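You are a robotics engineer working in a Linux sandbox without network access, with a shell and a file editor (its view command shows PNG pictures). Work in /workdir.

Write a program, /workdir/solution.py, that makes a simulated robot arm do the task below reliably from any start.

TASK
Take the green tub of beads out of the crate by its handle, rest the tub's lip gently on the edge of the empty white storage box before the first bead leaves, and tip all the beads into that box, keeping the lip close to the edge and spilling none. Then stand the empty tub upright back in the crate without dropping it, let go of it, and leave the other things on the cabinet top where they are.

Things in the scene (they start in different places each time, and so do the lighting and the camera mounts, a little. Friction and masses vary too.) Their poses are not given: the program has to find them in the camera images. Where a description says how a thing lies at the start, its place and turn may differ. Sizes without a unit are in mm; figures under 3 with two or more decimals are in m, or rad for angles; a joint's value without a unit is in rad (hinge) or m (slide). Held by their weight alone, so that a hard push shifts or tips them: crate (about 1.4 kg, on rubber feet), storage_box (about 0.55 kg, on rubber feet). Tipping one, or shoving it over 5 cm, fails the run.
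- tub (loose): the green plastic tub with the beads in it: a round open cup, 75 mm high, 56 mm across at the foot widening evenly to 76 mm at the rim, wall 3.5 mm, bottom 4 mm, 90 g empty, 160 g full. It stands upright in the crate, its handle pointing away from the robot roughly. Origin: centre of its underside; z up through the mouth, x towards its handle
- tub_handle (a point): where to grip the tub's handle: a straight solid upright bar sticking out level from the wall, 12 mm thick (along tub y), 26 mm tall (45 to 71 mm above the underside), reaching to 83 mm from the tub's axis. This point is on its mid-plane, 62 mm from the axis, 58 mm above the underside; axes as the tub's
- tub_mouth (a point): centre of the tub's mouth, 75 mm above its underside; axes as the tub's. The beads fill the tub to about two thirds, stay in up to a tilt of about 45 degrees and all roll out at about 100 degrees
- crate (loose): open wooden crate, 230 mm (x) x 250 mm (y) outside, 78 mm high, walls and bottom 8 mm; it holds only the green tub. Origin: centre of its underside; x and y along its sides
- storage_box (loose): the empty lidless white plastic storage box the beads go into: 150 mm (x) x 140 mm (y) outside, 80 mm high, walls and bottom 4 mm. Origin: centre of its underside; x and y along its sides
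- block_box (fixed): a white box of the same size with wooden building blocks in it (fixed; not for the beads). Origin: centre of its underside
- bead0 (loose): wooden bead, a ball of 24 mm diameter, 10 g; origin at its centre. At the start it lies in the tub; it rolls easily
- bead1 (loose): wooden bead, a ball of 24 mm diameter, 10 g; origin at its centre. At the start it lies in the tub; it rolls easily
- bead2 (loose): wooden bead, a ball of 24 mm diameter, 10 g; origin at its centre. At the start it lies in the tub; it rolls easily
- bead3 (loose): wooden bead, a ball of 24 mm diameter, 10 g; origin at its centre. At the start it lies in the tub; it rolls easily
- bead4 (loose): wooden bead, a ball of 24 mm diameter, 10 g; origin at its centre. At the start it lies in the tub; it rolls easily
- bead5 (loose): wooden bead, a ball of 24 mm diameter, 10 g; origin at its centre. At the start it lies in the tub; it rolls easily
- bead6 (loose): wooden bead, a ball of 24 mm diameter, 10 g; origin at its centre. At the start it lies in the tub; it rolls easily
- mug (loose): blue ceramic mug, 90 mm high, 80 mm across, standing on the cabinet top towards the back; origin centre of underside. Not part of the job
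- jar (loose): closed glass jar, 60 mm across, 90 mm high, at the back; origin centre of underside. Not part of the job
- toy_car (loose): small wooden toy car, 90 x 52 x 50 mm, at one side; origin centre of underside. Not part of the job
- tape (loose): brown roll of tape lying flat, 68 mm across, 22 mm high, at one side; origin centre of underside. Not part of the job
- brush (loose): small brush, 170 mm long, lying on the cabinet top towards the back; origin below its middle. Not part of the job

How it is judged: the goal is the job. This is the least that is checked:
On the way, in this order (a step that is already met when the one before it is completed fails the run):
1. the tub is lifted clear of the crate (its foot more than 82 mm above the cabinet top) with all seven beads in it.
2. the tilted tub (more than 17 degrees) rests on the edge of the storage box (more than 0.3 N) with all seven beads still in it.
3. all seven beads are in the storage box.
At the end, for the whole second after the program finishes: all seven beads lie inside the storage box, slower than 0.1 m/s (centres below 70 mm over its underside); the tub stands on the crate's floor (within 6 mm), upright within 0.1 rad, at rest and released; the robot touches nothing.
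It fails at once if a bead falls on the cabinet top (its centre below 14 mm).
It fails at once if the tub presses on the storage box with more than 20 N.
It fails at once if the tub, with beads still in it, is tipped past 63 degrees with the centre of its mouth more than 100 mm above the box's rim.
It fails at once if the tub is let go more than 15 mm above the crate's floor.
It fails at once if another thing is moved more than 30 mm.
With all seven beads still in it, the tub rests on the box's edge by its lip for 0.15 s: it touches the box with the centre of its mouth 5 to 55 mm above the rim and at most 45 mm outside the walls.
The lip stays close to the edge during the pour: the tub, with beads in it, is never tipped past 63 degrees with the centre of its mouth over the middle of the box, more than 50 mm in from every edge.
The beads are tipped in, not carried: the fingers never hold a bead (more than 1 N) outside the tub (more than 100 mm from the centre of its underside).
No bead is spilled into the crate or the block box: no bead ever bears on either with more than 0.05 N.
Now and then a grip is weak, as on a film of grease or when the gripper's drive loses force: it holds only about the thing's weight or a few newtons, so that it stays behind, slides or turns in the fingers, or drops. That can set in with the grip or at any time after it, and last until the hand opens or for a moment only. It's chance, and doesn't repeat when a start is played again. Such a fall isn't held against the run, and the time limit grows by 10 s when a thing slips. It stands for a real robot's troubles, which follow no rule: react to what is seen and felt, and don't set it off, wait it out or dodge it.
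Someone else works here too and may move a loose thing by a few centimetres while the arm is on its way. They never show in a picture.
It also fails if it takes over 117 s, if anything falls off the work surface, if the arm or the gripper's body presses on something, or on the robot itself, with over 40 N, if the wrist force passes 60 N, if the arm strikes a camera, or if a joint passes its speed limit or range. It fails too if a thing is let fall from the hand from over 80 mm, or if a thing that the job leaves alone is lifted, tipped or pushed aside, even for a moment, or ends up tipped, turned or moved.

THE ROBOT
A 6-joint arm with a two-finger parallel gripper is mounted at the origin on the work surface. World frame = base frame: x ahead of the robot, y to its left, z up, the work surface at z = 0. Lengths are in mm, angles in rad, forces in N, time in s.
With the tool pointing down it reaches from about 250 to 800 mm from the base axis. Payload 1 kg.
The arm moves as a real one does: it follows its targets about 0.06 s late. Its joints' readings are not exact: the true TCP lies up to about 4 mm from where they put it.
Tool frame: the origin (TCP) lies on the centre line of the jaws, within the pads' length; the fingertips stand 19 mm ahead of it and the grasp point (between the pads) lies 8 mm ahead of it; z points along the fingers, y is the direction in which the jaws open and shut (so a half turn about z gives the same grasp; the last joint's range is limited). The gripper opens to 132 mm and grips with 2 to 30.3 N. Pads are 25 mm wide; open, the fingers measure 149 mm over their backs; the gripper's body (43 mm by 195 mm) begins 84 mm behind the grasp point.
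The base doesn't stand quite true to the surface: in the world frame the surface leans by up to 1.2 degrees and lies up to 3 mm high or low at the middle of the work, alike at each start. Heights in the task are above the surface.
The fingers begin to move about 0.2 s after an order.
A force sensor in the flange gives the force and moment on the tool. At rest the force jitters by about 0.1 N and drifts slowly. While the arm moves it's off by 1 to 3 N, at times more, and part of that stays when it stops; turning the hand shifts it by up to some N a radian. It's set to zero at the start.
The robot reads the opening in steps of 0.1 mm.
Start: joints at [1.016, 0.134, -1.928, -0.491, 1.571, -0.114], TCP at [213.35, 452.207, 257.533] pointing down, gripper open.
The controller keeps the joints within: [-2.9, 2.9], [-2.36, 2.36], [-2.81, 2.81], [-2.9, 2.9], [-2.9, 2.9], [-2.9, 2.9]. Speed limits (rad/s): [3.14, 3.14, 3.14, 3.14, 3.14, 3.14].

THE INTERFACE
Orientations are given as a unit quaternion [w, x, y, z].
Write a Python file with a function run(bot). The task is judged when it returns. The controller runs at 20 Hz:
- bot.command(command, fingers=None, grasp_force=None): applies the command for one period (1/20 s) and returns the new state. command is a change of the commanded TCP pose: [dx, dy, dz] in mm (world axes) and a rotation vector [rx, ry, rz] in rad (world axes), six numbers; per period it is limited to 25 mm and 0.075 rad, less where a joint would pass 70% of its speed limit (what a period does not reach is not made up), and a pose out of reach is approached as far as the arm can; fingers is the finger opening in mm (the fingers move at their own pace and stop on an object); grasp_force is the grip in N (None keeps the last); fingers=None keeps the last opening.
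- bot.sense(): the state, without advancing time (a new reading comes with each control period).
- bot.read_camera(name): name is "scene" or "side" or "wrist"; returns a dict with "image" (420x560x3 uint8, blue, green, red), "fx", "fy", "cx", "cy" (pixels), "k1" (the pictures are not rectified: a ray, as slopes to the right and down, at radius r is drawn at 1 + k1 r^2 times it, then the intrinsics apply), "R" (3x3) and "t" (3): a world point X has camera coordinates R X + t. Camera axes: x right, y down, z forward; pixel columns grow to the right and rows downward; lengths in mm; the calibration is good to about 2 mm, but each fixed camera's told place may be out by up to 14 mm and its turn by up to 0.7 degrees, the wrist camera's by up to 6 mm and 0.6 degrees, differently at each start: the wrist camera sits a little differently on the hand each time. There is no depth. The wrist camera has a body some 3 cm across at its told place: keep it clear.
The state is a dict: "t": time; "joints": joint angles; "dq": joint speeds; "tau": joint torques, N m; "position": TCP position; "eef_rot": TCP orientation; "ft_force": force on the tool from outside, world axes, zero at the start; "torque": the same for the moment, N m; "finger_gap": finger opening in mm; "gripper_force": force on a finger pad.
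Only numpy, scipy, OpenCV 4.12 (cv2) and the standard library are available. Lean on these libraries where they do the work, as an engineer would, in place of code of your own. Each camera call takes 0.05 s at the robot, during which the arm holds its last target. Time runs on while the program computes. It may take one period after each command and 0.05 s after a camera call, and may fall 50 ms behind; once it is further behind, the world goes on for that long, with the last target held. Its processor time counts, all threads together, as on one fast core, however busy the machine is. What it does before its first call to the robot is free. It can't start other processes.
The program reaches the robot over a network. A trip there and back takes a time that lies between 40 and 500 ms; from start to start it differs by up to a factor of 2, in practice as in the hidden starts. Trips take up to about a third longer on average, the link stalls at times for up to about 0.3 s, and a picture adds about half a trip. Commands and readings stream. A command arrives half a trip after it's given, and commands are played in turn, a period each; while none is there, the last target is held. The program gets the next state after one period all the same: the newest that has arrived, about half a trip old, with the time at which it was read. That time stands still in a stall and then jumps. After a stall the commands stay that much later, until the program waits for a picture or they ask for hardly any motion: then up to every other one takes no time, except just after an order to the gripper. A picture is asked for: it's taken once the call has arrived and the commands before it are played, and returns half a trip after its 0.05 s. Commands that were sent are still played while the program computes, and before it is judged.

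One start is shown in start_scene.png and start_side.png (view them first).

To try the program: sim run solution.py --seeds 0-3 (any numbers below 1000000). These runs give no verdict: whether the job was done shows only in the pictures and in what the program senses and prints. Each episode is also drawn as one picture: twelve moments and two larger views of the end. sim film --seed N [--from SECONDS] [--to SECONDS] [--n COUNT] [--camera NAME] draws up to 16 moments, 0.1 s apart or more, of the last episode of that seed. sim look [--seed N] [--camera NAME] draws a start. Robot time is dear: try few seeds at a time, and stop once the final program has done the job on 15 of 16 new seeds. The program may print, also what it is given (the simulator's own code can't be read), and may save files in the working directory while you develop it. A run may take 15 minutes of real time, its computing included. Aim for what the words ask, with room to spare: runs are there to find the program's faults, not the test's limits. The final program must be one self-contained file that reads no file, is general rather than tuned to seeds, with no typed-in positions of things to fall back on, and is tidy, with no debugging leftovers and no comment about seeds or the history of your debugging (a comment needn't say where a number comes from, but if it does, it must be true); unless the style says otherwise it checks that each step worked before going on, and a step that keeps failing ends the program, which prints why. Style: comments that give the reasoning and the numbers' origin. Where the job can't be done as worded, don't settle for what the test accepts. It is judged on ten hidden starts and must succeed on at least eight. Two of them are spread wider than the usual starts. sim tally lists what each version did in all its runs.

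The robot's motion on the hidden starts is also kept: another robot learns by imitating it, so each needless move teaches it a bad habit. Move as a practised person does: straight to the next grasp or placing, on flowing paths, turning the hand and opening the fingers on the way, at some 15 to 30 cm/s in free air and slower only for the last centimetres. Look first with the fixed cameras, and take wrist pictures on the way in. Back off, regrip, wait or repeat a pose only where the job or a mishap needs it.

View /workdir/start_scene.png

View /workdir/start_side.png

```bash
cd /workdir; ls -la; sim --help; nproc; python3 -V
```

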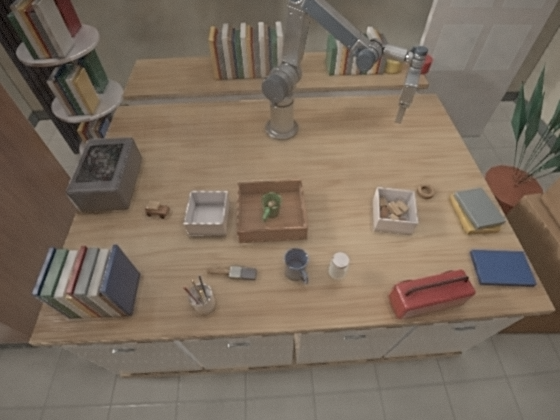

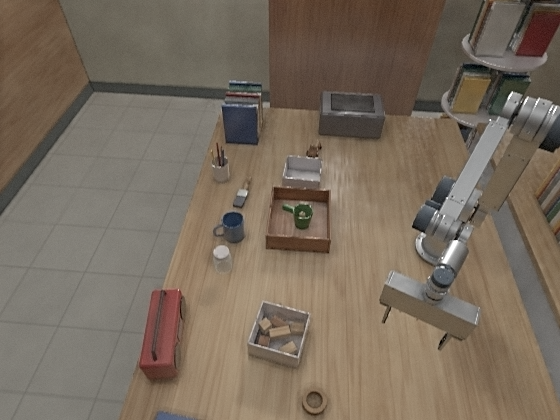

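```text
total 636
drwxr-xr-x  3 agent agent   4096 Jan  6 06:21 .
drwxr-xr-x 23 root  root    4096 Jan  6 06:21 ..
drwxr-xr-x  2 agent agent   4096 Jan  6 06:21 pics
-rw-r--r--  1 agent agent 314954 Jan  1  1970 start_scene.png
-rw-r--r--  1 agent agent 320899 Jan  1  1970 start_side.png
usage: sim [-h] {run,look,film,tally} ...

positional arguments:
  {run,look,film,tally}

options:
  -h, --help            show this help message and exit
4
Python 3.13.15
```

```bash
cd /workdir; for c in run look film tally; do sim $c --help; done; ls pics; for s in 1 2 3 4 5 6; do sim look --seed $s; done; ls pics
```

```text
usage: sim run [-h] [--seeds SEEDS] [--film] program

positional arguments:
  program

options:
  -h, --help     show this help message and exit
  --seeds SEEDS
  --film
usage: sim look [-h] [--seed SEED] [--camera CAMERA]

options:
  -h, --help       show this help message and exit
  --seed SEED
  --camera CAMERA
usage: sim film [-h] [--seed SEED] [--from START] [--to STOP] [--n N]
                [--camera CAMERA]

options:
  -h, --help       show this help message and exit
  --seed SEED
  --from START
  --to STOP
  --n N
  --camera CAMERA
usage: sim tally [-h] [program]

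positional arguments:
  program

options:
  -h, --help  show this help message and exit
picture: /workdir/pics/look_1.png
picture: /workdir/pics/look_2.png
picture: /workdir/pics/look_3.png
picture: /workdir/pics/look_4.png
picture: /workdir/pics/look_5.png
picture: /workdir/pics/look_6.png
look_1.png
look_2.png
look_3.png
look_4.png
look_5.png
look_6.png
```

```bash
cd /workdir; python3 -c "
import cv2,numpy as np
im=[cv2.imread(f'pics/look_{i}.png') for i in range(1,7)]
print(im[0].shape)
cv2.imwrite('pics/m.png',np.vstack([np.hstack(im[:3]),np.hstack(im[3:])]))
"
```

View /workdir/pics/m.png

```text
(420, 560, 3)
```

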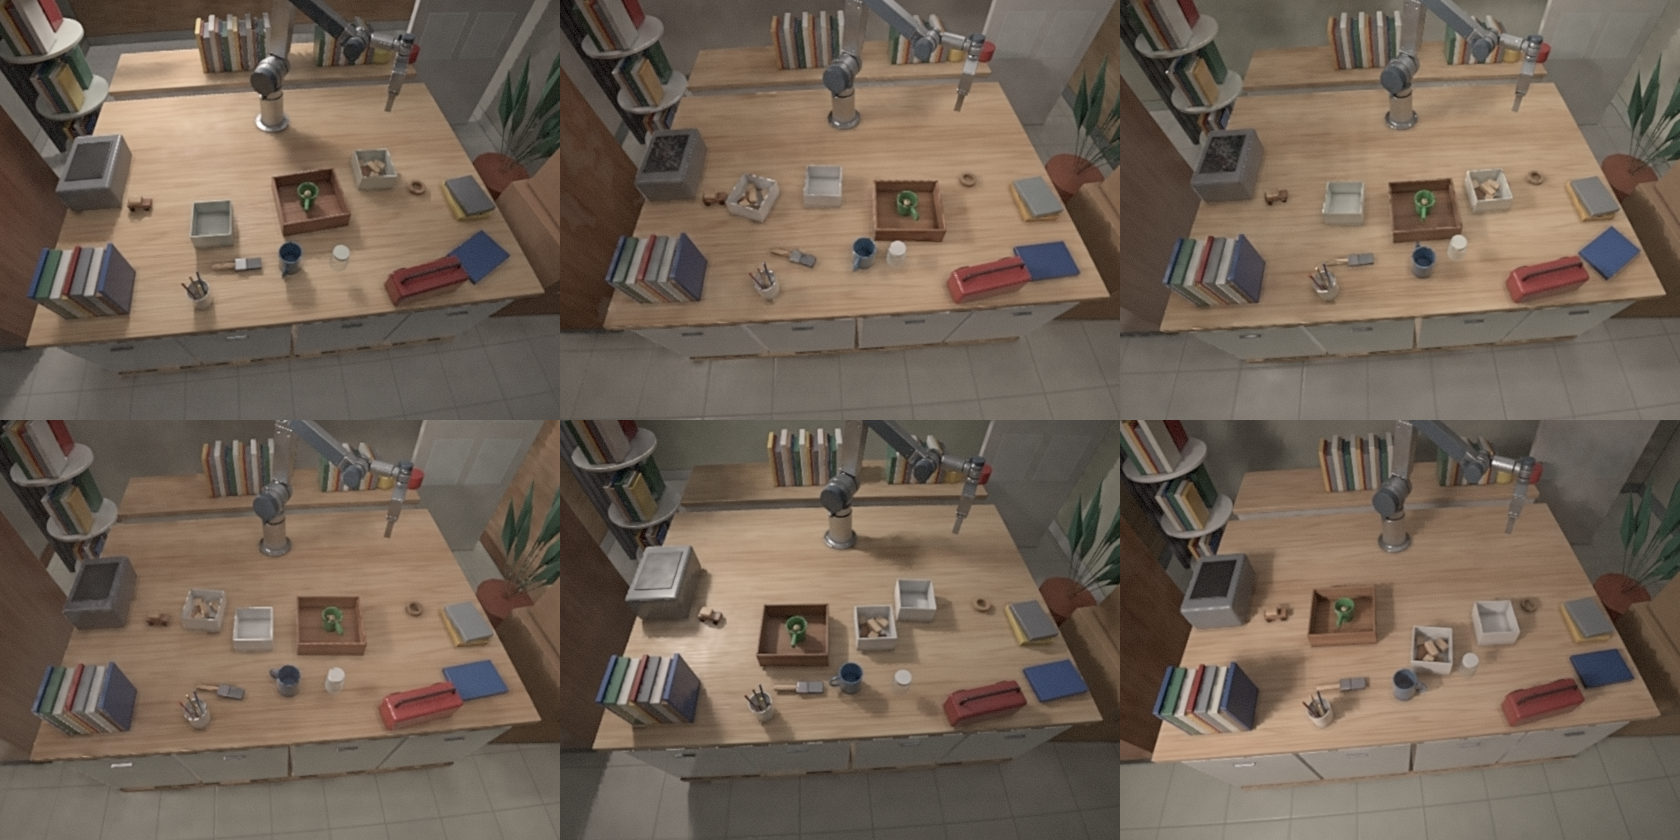

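```bash
mkdir -p /workdir/dev /workdir/data; cd /workdir; cat > dev/probe.py <<'E'
import numpy as np, pickle, time, os
from scipy.spatial.transform import Rotation as Ro
def run(bot):
    log=[];pics=[]
    s=bot.sense(); print(s)
    def shot(n):
        c=bot.read_camera(n); pics.append((n,c,bot.sense())); print(n,bot.sense()['t'])
    for n in ('scene','side','wrist'): shot(n)
    P=np.array(s['position'],float); q=s['eef_rot']; R=Ro.from_quat(np.roll(q,-1))
    print(R.as_matrix())
    def go(p,r,T,f=None):
        nonlocal P,R
        n=int(T*20); p0=P.copy(); r0=R; rv=(r*r0.inv()).as_rotvec()
        for i in range(1,n+1):
            u=i/n; u=u*u*(3-2*u)
            pn=p0+(np.array(p)-p0)*u; rn=Ro.from_rotvec(rv*u)*r0
            st=bot.command(list(pn-P)+list((rn*R.inv()).as_rotvec()),fingers=f); P,R=pn,rn
            log.append((st,P.copy(),R.as_matrix()))
        for i in range(8):
            st=bot.command([0]*6); log.append((st,P.copy(),R.as_matrix()))
    c=pics[2][1]; Rc=np.array(c['R']); C=-Rc.T@np.array(c['t'])
    print('cam in tool',R.inv().apply(C-P),R.as_matrix().T@Rc.T)
    down=lambda yaw:Ro.from_euler('z',yaw)*Ro.from_matrix([[1,0,0],[0,-1,0],[0,0,-1]])
    y0=np.arctan2(R.as_matrix()[1,0],R.as_matrix()[0,0])
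    y=np.round(y0/np.pi)*np.pi
    go([450,50,260],down(y),2.5,50); shot('wrist')
    go([520,0,200],Ro.from_euler('y',.6)*down(y),1.5,12); shot('wrist')
    go([420,-150,260],Ro.from_euler('xy',[.5,-.5])*down(y+.5),2); shot('wrist')
    pickle.dump((log,pics),open('/workdir/data/probe.pkl','wb'))
E
sim run dev/probe.py --seeds 0; ls data pics
```

```bash
cd /workdir; for s in $(seq 7 30); do sim look --seed $s >/dev/null; done; python3 -c "
import cv2,numpy as np
im=[cv2.imread(f'pics/look_{i}.png')[110:330,60:500] for i in range(7,31)]
cv2.imwrite('pics/m.png',np.vstack([np.hstack(im[i:i+4]) for i in range(0,24,4)]))
"
```

View /workdir/pics/m.png

```text
seed 0: ran (11.97 s)
  peaks (forces smoothed over 0.04 s; joint_speed as a share of its limit): {'wrist_N': 1.38, 'joint_speed': 0.31}
  printed:
    {'t': 0.0, 'joints': array([ 1.01618282,  0.13446609, -1.92931035, -0.49062138,  1.57079523,
           -0.11382551]), 'dq': array([ 0.0004712 , -0.00032157, -0.00105173, -0.00016676, -0.00097748,
           -0.00045139]), 'tau': array([ 1.71907145e-01, -1.19808996e+01,  9.63014537e+00, -1.98554036e+00,
            1.52834539e-03,  1.67970903e-02]), 'position': array([213.06506243, 451.72915953, 256.60360193]), 'eef_rot': array([ 5.14729192e-04,  8.44585783e-01,  5.35418962e-01, -1.06111088e-03]), 'ft_force': array([0., 0., 0.]), 'torque': array([-5.08334476e-05, -7.15242848e-04,  4.32657837e-04]), 'gripper_force': 0.0, 'finger_gap': 131.775}
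    scene 0.3833
    side 0.9333
    wrist 1.5333
    [[ 4.26650819e-01  9.04415578e-01 -1.24120679e-03]
     [ 9.04413393e-01 -4.26652541e-01 -2.00574369e-03]
     [-2.34358987e-03 -2.66811858e-04 -9.99997218e-01]]
    cam in tool [  66.38911755    8.44017069 -136.56585806] [[-7.07559378e-04 -9.70468178e-01 -2.41228139e-01]
     [ 9.99999749e-01 -6.75680119e-04 -2.14871893e-04]
     [ 4.55332769e-05 -2.41228230e-01  9.70468412e-01]]
    wrist 5.0333
    wrist 7.5417
    wrist 10.475
seed 0 drawn, picture: /workdir/pics/film_1_0.png
1 run
data:
probe.pkl

pics:
film_1_0.png
look_1.png
look_2.png
look_3.png
look_4.png
look_5.png
look_6.png
m.png
```

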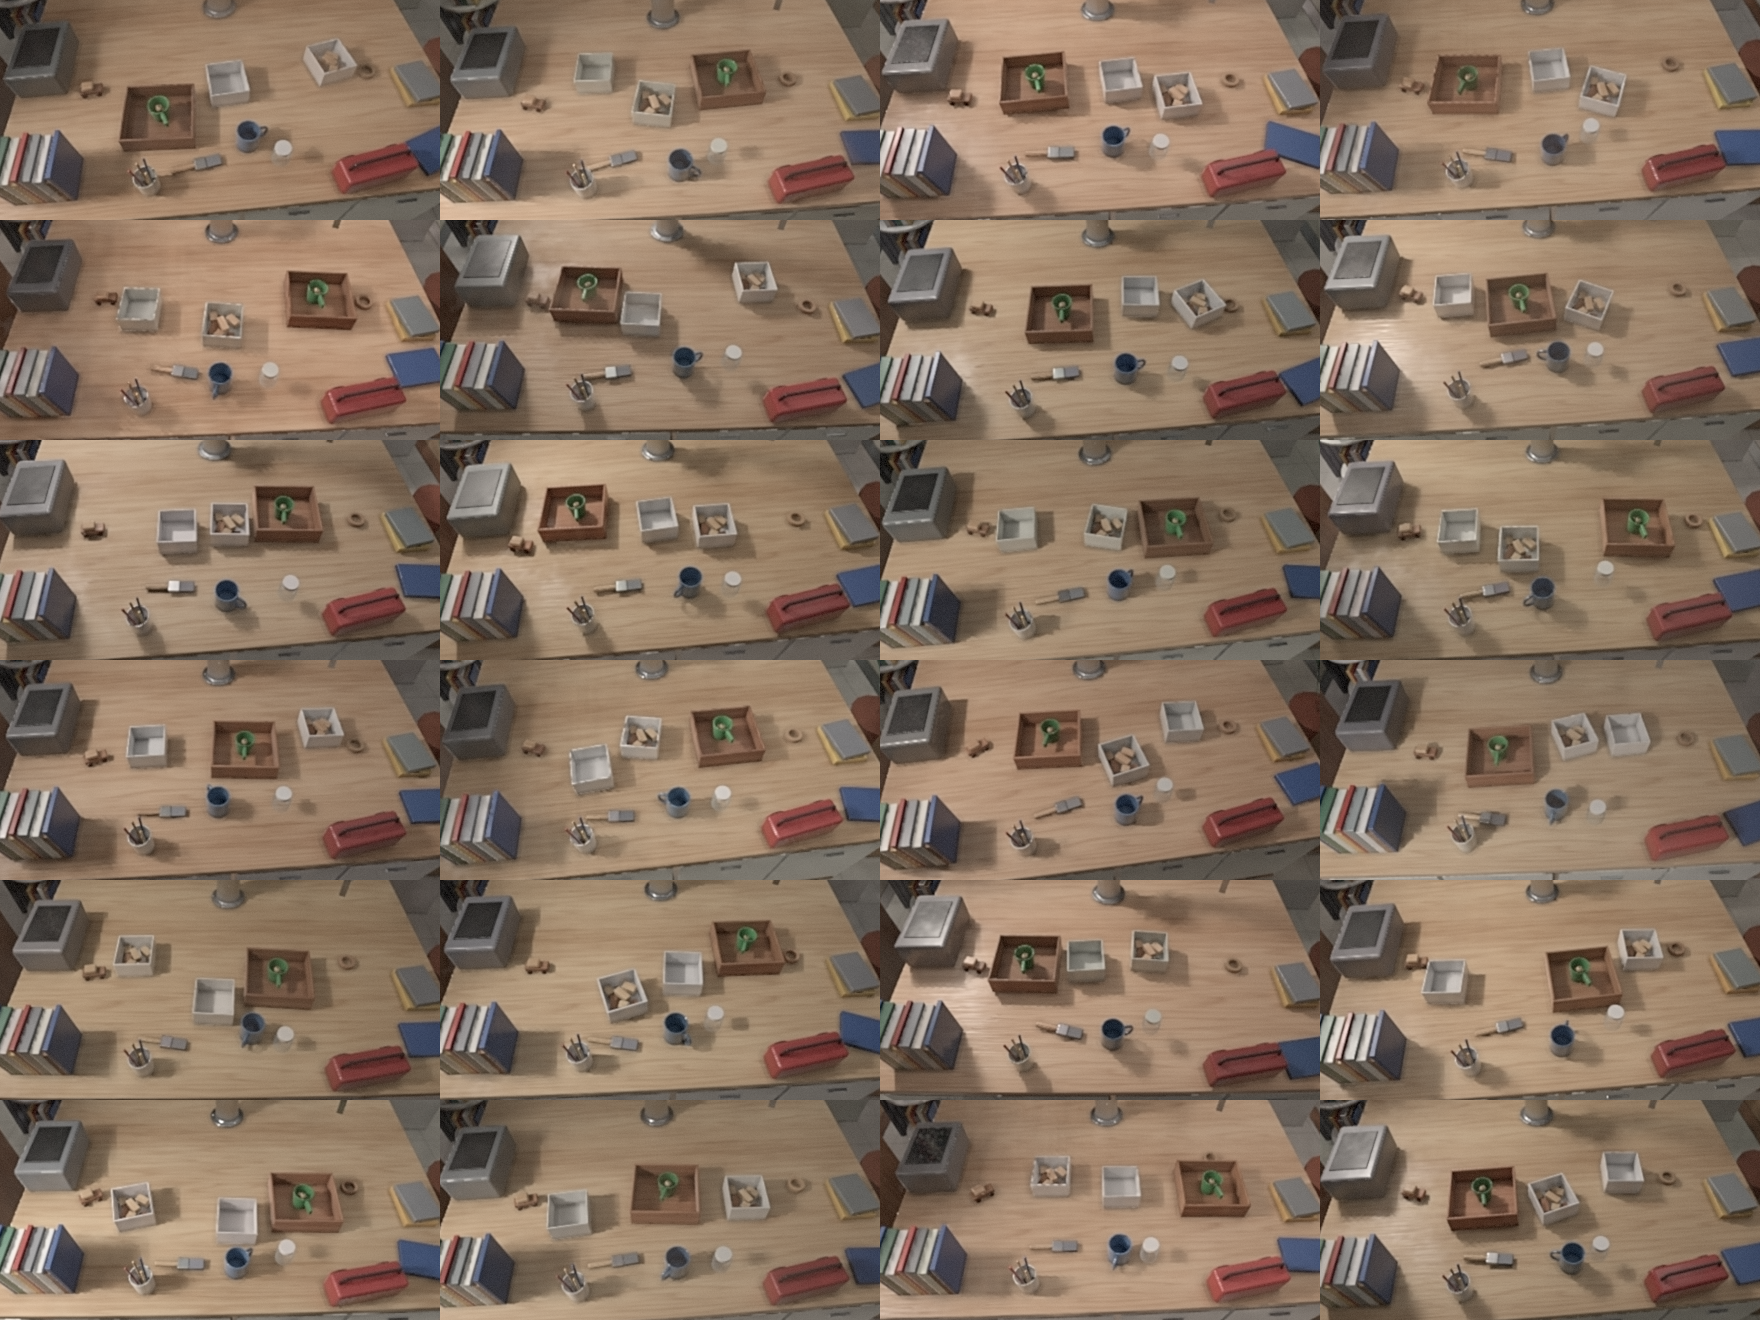

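```bash
cd /workdir; cat > dev/a.py <<'E'
import pickle,numpy as np,cv2
np.set_printoptions(precision=3,suppress=True,linewidth=200)
log,pics=pickle.load(open('data/probe.pkl','rb'))
for n,c,s in pics:
    R=np.array(c['R']);print(n,{k:v for k,v in c.items() if k not in('image','R','t')},-R.T@np.array(c['t']),R[2],s['joints'],s['position'])
w=[c['image'] for n,c,s in pics if n=='wrist']
cv2.imwrite('pics/m.png',cv2.resize(np.vstack([np.hstack(w[:2]),np.hstack(w[2:])]),None,fx=1.5,fy=1.5))
for st,P,R in log[::3]: print(round(st['t'],3),P,st['position'],st['ft_force'],st['torque'],st['finger_gap'])
E
python3 dev/a.py
```

View /workdir/pics/m.png

View /workdir/pics/film_1_0.png

```text
scene {'fx': 329.7916383627955, 'fy': 329.7916383627955, 'cx': 281.9653508400368, 'cy': 211.70556086477208, 'k1': -0.04687532287006992} [1241.299  -50.001 1086.046] [-0.555  0.028 -0.832] [ 1.016  0.134 -1.929 -0.491  1.571 -0.114] [213.057 451.722 256.588]
side {'fx': 391.5470185041611, 'fy': 391.5470185041611, 'cx': 284.44237260080035, 'cy': 212.04128440070758, 'k1': -0.0017195342155983894} [ 518.278  897.066 1093.965] [ 0.048 -0.67  -0.741] [ 1.016  0.134 -1.929 -0.491  1.571 -0.114] [213.06  451.722 256.593]
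wrist {'fx': 374.3178204636821, 'fy': 374.3178204636821, 'cx': 278.14594739073596, 'cy': 210.3019871457192, 'k1': -0.063263961674467} [249.193 508.445 393.011] [-0.104 -0.22  -0.97 ] [ 1.016  0.134 -1.929 -0.491  1.571 -0.114] [213.056 451.729 256.6  ]
wrist {'fx': 374.3178204636821, 'fy': 374.3178204636821, 'cx': 278.14594739073596, 'cy': 210.3019871457192, 'k1': -0.063263961674467} [516.117  41.668 397.563] [-0.239  0.    -0.971] [-0.015  0.002 -2.06  -0.494  1.571 -0.014] [450.335  50.166 261.191]
wrist {'fx': 374.3178204636821, 'fy': 374.3178204636821, 'cx': 278.14594739073596, 'cy': 210.3019871457192, 'k1': -0.063263961674467} [652.518  -7.78  275.68 ] [-0.746 -0.    -0.666] [-0.089  0.543 -1.37   0.255  1.52  -0.074] [520.691   0.451 200.237]
wrist {'fx': 374.3178204636821, 'fy': 374.3178204636821, 'cx': 278.14594739073596, 'cy': 210.3019871457192, 'k1': -0.063263961674467} [ 411.006 -194.089  406.521] [ 0.252  0.364 -0.897] [-0.765 -0.031 -2.235 -0.599  2.264 -1.406] [ 419.85  -149.975  261.221]
1.575 [213.346 451.254 256.608] [213.053 451.727 256.592] [0.244 0.131 0.071] [-0.009 -0.013 -0.006] 131.775
1.742 [217.372 444.427 256.665] [213.06  451.731 256.597] [-0.06   0.02   0.332] [ 0.008 -0.006 -0.001] 131.775
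1.858 [225.697 430.312 256.785] [213.064 451.726 256.599] [-0.219 -0.369 -0.12 ] [0.002 0.003 0.   ] 131.775
2.042 [237.706 409.949 256.957] [213.759 450.983 256.651] [ 0.196  0.857 -0.369] [ 0.059  0.014 -0.001] 131.775
2.158 [252.787 384.38  257.173] [215.895 447.111 256.675] [-1.169  1.424 -0.736] [0.06  0.023 0.004] 120.33000000000001
2.342 [270.324 354.646 257.424] [226.223 429.683 257.284] [ 0.667  1.573 -0.371] [ 0.026  0.001 -0.014] 77.7
2.475 [289.703 321.787 257.702] [237.39  411.066 257.787] [-0.377  0.928 -0.464] [ 0.002 -0.005 -0.004] 52.815
2.608 [310.311 286.847 257.998] [250.572 388.652 258.021] [ 0.831 -0.245 -0.691] [ 0.007 -0.041 -0.005] 50.190000000000005
2.758 [331.533 250.865 258.302] [267.711 359.487 258.34 ] [ 3.177  2.067 -1.81 ] [ 0.002 -0.065 -0.019] 49.980000000000004
2.933 [352.754 214.883 258.606] [290.427 321.641 259.065] [2.814 0.527 0.207] [ 0.001 -0.09  -0.021] 49.980000000000004
3.075 [373.362 179.942 258.901] [310.113 288.8   259.677] [3.107 0.846 1.205] [-0.027 -0.108 -0.026] 49.980000000000004
3.233 [392.741 147.083 259.179] [332.5   250.717 260.023] [ 4.682 -2.571 -1.085] [-0.056 -0.131 -0.034] 49.980000000000004
3.383 [410.278 117.349 259.431] [353.74  214.612 260.366] [ 3.966 -2.522 -1.135] [-0.063 -0.149 -0.042] 49.980000000000004
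3.483 [425.359  91.78  259.647] [367.06  190.845 260.41 ] [ 4.969 -0.969 -0.675] [-0.077 -0.175 -0.042] 49.980000000000004
3.65 [437.369  71.417 259.819] [386.911 152.997 260.384] [ 4.037 -3.391 -1.022] [-0.103 -0.159 -0.057] 49.980000000000004
3.842 [445.693  57.302 259.938] [409.244 114.746 260.641] [ 6.572 -3.86   0.469] [-0.152 -0.183 -0.06 ] 49.980000000000004
3.967 [449.719  50.476 259.996] [421.642  93.389 260.667] [ 5.533 -4.819 -0.882] [-0.171 -0.202 -0.053] 49.980000000000004
4.133 [450.  50. 260.] [434.98   70.846 260.802] [ 6.17  -7.94  -0.295] [-0.186 -0.209 -0.06 ] 49.980000000000004
4.275 [450.  50. 260.] [444.01   58.226 261.141] [ 6.595 -5.778  0.698] [-0.178 -0.211 -0.069] 49.980000000000004
4.425 [450.  50. 260.] [449.359  50.876 260.895] [ 5.789 -5.655 -0.282] [-0.206 -0.224 -0.068] 49.980000000000004
5.183 [451.96  48.6  258.32] [450.344  50.151 260.862] [ 6.194 -5.599 -0.225] [-0.198 -0.197 -0.08 ] 49.980000000000004
5.317 [457.28  44.8  253.76] [450.334  50.161 260.844] [ 5.798 -5.865  0.123] [-0.198 -0.202 -0.069] 49.980000000000004
5.483 [465.12  39.2  247.04] [450.531  50.106 260.871] [ 5.735 -5.857  0.019] [-0.194 -0.183 -0.071] 49.980000000000004
5.625 [474.64  32.4  238.88] [452.602  49.901 259.13 ] [ 5.249 -5.133  0.032] [-0.183 -0.198 -0.064] 49.035000000000004
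5.792 [485.  25. 230.] [459.298  45.811 253.571] [ 6.205 -6.764  0.464] [-0.185 -0.241 -0.062] 17.85
5.9 [495.36  17.6  221.12] [465.162  41.652 248.519] [ 5.617 -7.292  0.441] [-0.203 -0.257 -0.036] 12.6
6.083 [504.88  10.8  212.96] [477.031  33.239 238.39 ] [ 5.651 -4.482 -2.084] [-0.197 -0.323 -0.032] 11.969999999999999
6.225 [512.72   5.2  206.24] [487.012  26.194 229.862] [ 4.257 -7.167 -1.952] [-0.212 -0.371  0.011] 11.969999999999999
6.367 [518.04   1.4  201.68] [496.899  19.223 221.361] [ 4.574 -6.328 -3.031] [-0.198 -0.435  0.019] 11.969999999999999
6.492 [520.   0. 200.] [505.003  13.52  214.375] [ 3.767 -5.629 -4.504] [-0.205 -0.45   0.035] 11.969999999999999
6.692 [520.   0. 200.] [515.504   6.166 205.298] [ 6.348 -5.512 -3.484] [-0.194 -0.517  0.051] 11.969999999999999
6.833 [520.   0. 200.] [520.153   2.968 201.267] [ 4.61  -5.922 -3.964] [-0.217 -0.541  0.071] 11.969999999999999
7.6 [519.816  -0.277 200.111] [520.713   0.454 200.517] [ 4.489 -5.47  -4.561] [-0.205 -0.54   0.064] 11.969999999999999
7.725 [517.2   -4.2  201.68] [520.768   0.443 201.075] [ 4.329 -5.436 -4.669] [-0.201 -0.545  0.057] 11.969999999999999
7.892 [511.884 -12.173 204.869] [520.786   0.434 201.289] [ 4.945 -5.389 -4.574] [-0.19  -0.553  0.055] 11.969999999999999
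8.033 [504.375 -23.438 209.375] [519.533  -0.59  201.186] [ 4.825 -5.691 -4.946] [-0.188 -0.576  0.049] 11.969999999999999
8.192 [495.178 -37.233 214.893] [515.586  -6.617 203.323] [ 5.013 -4.214 -3.801] [-0.197 -0.535  0.038] 11.969999999999999
8.35 [484.8  -52.8  221.12] [508.843 -16.549 207.593] [ 4.278 -6.265 -2.721] [-0.203 -0.49   0.014] 11.969999999999999
8.475 [473.747 -69.38  227.752] [501.546 -26.711 211.768] [ 4.01  -6.406 -0.985] [-0.28  -0.387  0.052] 11.969999999999999
8.633 [462.525 -86.213 234.485] [494.992 -38.329 216.851] [ 6.397 -6.089 -3.542] [-0.193 -0.384 -0.038] 11.969999999999999
8.792 [ 451.641 -102.539  241.016] [482.48  -54.896 223.272] [ 7.19  -3.419 -1.169] [-0.2   -0.285 -0.055] 11.969999999999999
8.933 [ 441.6  -117.6   247.04] [471.957 -70.606 229.718] [ 2.899 -3.211  0.691] [-0.191 -0.202 -0.081] 11.969999999999999
9.092 [ 432.909 -130.636  252.254] [459.954 -88.285 236.66 ] [ 3.958 -4.068  2.418] [-0.186 -0.127 -0.108] 11.969999999999999
9.233 [ 426.075 -140.887  256.355] [ 450.339 -102.728  242.353] [ 4.71  -2.149  1.632] [-0.195 -0.072 -0.109] 11.969999999999999
9.333 [ 421.603 -147.595  259.038] [ 443.545 -112.908  246.274] [ 5.395 -2.761  2.17 ] [-0.213 -0.012 -0.116] 11.969999999999999
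9.542 [ 420. -150.  260.] [ 431.458 -131.814  253.742] [ 4.012 -2.458  2.549] [-0.212  0.076 -0.112] 11.969999999999999
9.683 [ 420. -150.  260.] [ 425.34  -141.6    257.694] [ 3.934 -2.928  5.045] [-0.222  0.099 -0.117] 11.969999999999999
9.825 [ 420. -150.  260.] [ 421.701 -147.278  259.998] [ 3.68  -2.341  4.904] [-0.206  0.112 -0.098] 11.969999999999999
```

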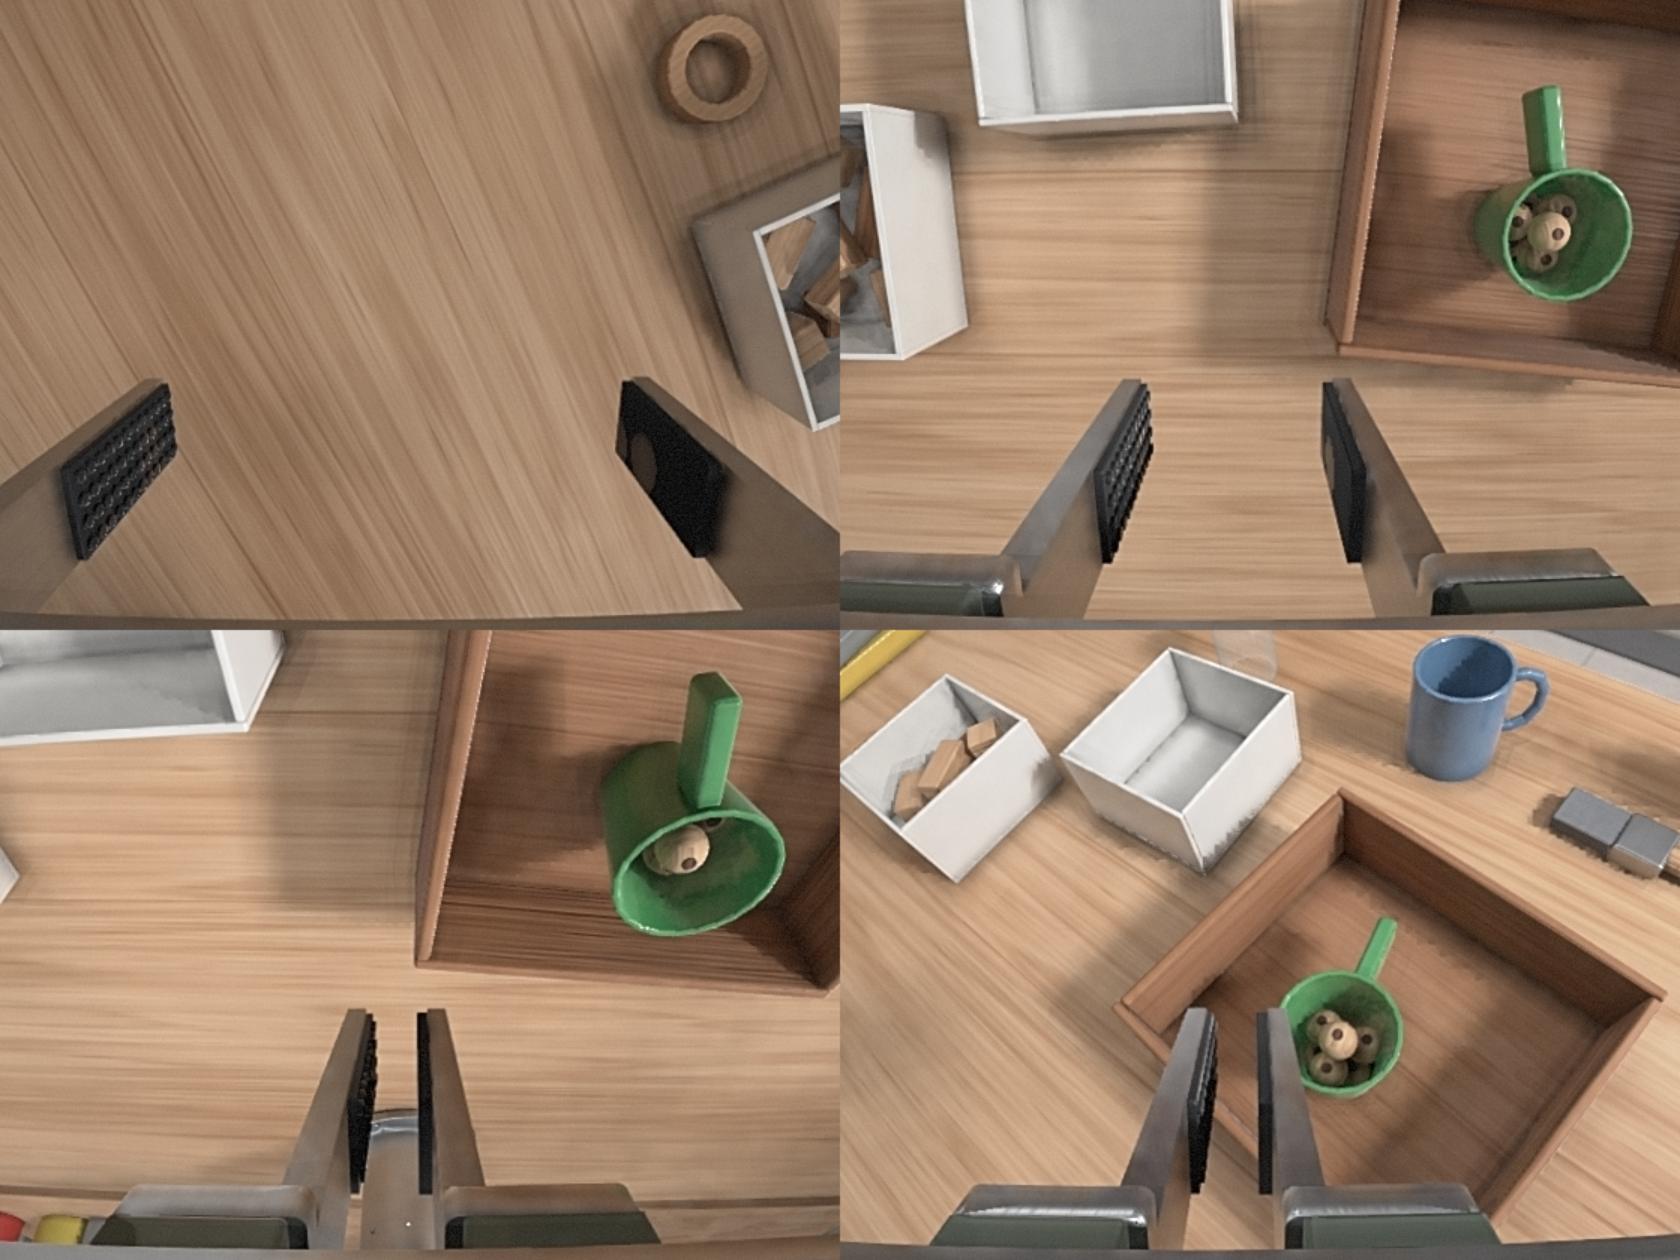

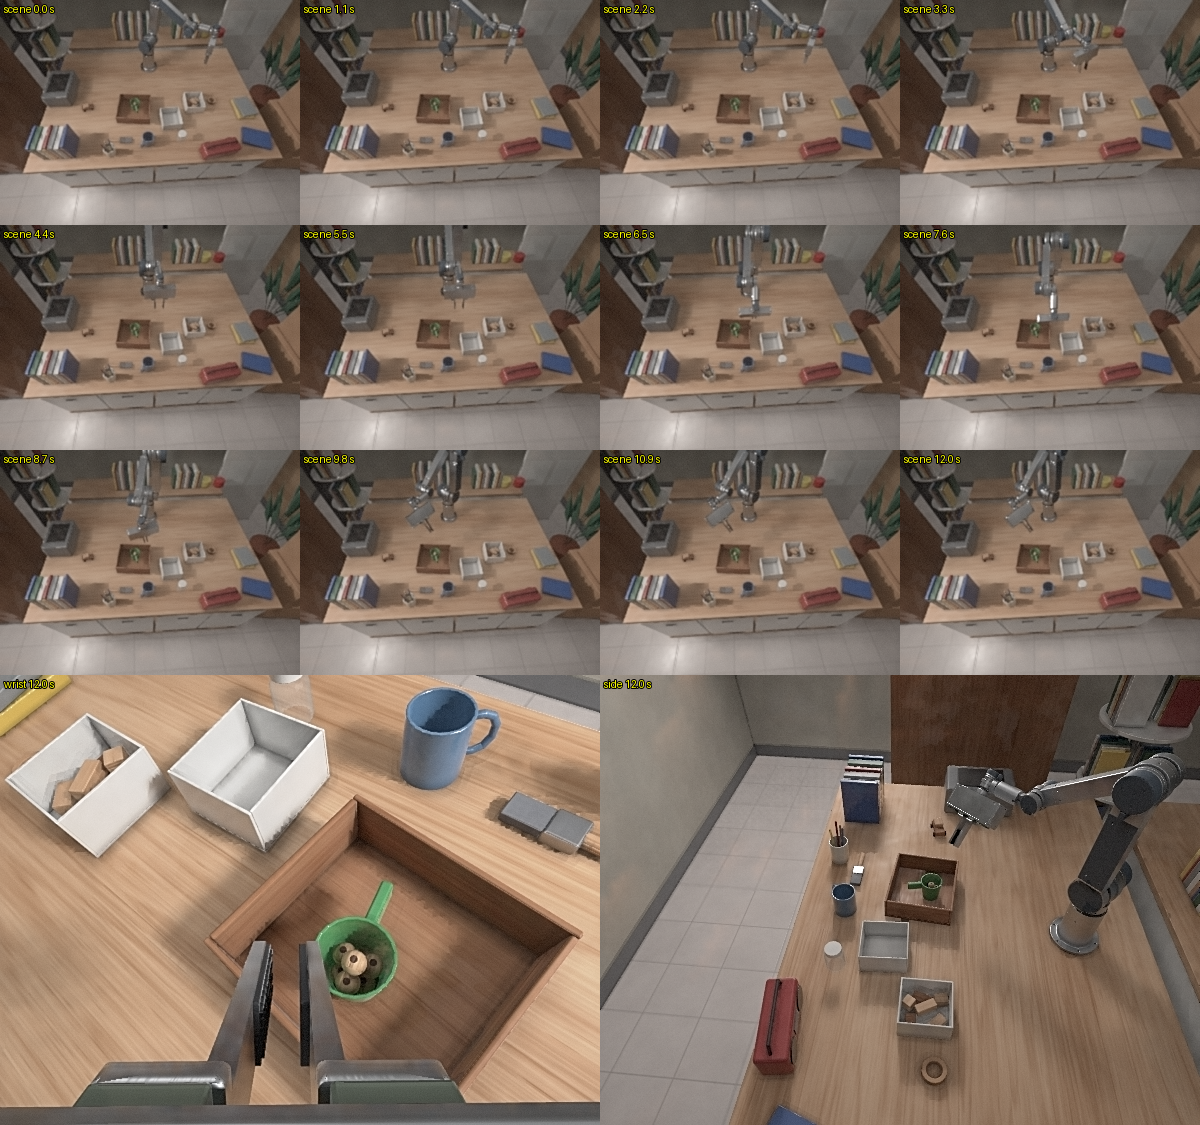

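```bash
cd /workdir; cat > dev/kin.py <<'E'
import pickle,numpy as np
from scipy.spatial.transform import Rotation as Ro
np.set_printoptions(precision=3,suppress=True,linewidth=200)
log,pics=pickle.load(open('data/probe.pkl','rb'))
Q=np.array([s['joints'] for s,_,_ in log]);P=np.array([s['position'] for s,_,_ in log]);R=Ro.from_quat([np.roll(s['eef_rot'],-1) for s,_,_ in log])
import itertools
best=[]
for sg in itertools.product([1,-1],repeat=2):
  for ax in 'xz':
   for s6 in (1,-1):
    pitch=Q[:,1]-Q[:,2]+Q[:,3]
    A=Ro.from_euler('z',Q[:,0])*Ro.from_euler('y',sg[0]*(pitch-np.pi/2))*Ro.from_euler(ax,sg[1]*(Q[:,4]-np.pi/2))*Ro.from_euler('z',s6*Q[:,5])
    D=A.inv()*R; best.append(((D*D[0].inv()).magnitude().max(),sg,ax,s6,D[0].as_matrix()))
best.sort(key=lambda b:b[0]);print(best[0])
_,sg,ax,s6,_=best[0]
z=Ro.from_euler('z',Q[:,0])
F=[z,z*Ro.from_euler('y',Q[:,1]),z*Ro.from_euler('y',Q[:,1]-Q[:,2]),z*Ro.from_euler('y',pitch-np.pi/2),R]
cols=[(0,2),(0,1),(0,0),(1,2),(1,0),(2,2),(2,0),(3,0),(3,2),(4,2)]
for cs in (cols,[(0,2),(0,1),(1,2),(2,2),(3,0),(4,2)]):
  M=np.stack([F[i].as_matrix()[:,:,j].ravel() for i,j in cs],1)
  x=np.linalg.lstsq(M,P.ravel(),rcond=None)[0];print(cs,x,np.abs(M@x-P.ravel()).max())
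E
python3 dev/kin.py
cat > dev/snap.py <<'E'
import pickle,glob
def run(bot):
    p={n:bot.read_camera(n) for n in ('scene','side','wrist')}
    p['state']=bot.sense()
    k=int(abs(p['scene']['t'][0]*1000+p['side']['t'][1]*10))%1000000
    print(k,p['state']['t'])
    pickle.dump(p,open(f'/workdir/data/snap_{k}.pkl','wb'))
E
sim run dev/snap.py --seeds 1-24 | grep -v -e peaks -e printed -e drawn | paste - -
```

```text
(np.float64(6.642095411911608e-16), (1, 1), 'x', -1, array([[ 1.,  0.,  0.],
       [ 0., -1., -0.],
       [ 0.,  0., -1.]]))
[(0, 2), (0, 1), (0, 0), (1, 2), (1, 0), (2, 2), (2, 0), (3, 0), (3, 2), (4, 2)] [250.78  56.76  -0.   362.87   0.   331.33  -0.   156.16   0.   196.6 ] 6.821210263296962e-13
[(0, 2), (0, 1), (1, 2), (2, 2), (3, 0), (4, 2)] [250.78  56.76 362.87 331.33 156.16 196.6 ] 3.410605131648481e-13
seed 1: ran (2.43 s)	    47570 1.025
seed 2: ran (2.28 s)	    5055 0.8833
seed 3: ran (2.93 s)	    556 1.45
seed 4: ran (2.52 s)	    30998 1.1083
seed 5: ran (2.52 s)	    4297 1.1
seed 6: ran (2.46 s)	    33332 0.95
seed 7: ran (2.52 s)	    26578 1.1
seed 8: ran (2.43 s)	    8195 1.025
seed 9: ran (2.53 s)	    30028 1.0833
seed 10: ran (2.41 s)	    39475 0.9083
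seed 11: ran (2.67 s)	    11897 1.225
seed 12: ran (2.98 s)	    24020 1.475
seed 13: ran (2.55 s)	    24543 1.1
seed 14: ran (2.92 s)	    24309 1.4333
seed 15: ran (2.5 s)	    45886 1.0833
seed 16: ran (2.44 s)	    36028 1.0333
seed 17: ran (2.33 s)	    33766 0.8833
seed 18: ran (2.38 s)	    14725 0.975
seed 19: ran (2.39 s)	    16778 0.9917
seed 20: ran (3.01 s)	    51397 1.525
seed 21: ran (2.41 s)	    63704 0.9917
seed 22: ran (2.73 s)	    8764 1.3
seed 23: ran (2.73 s)	    17932 1.2833
seed 24: ran (2.54 s)	    5246 1.1167
24 run
```

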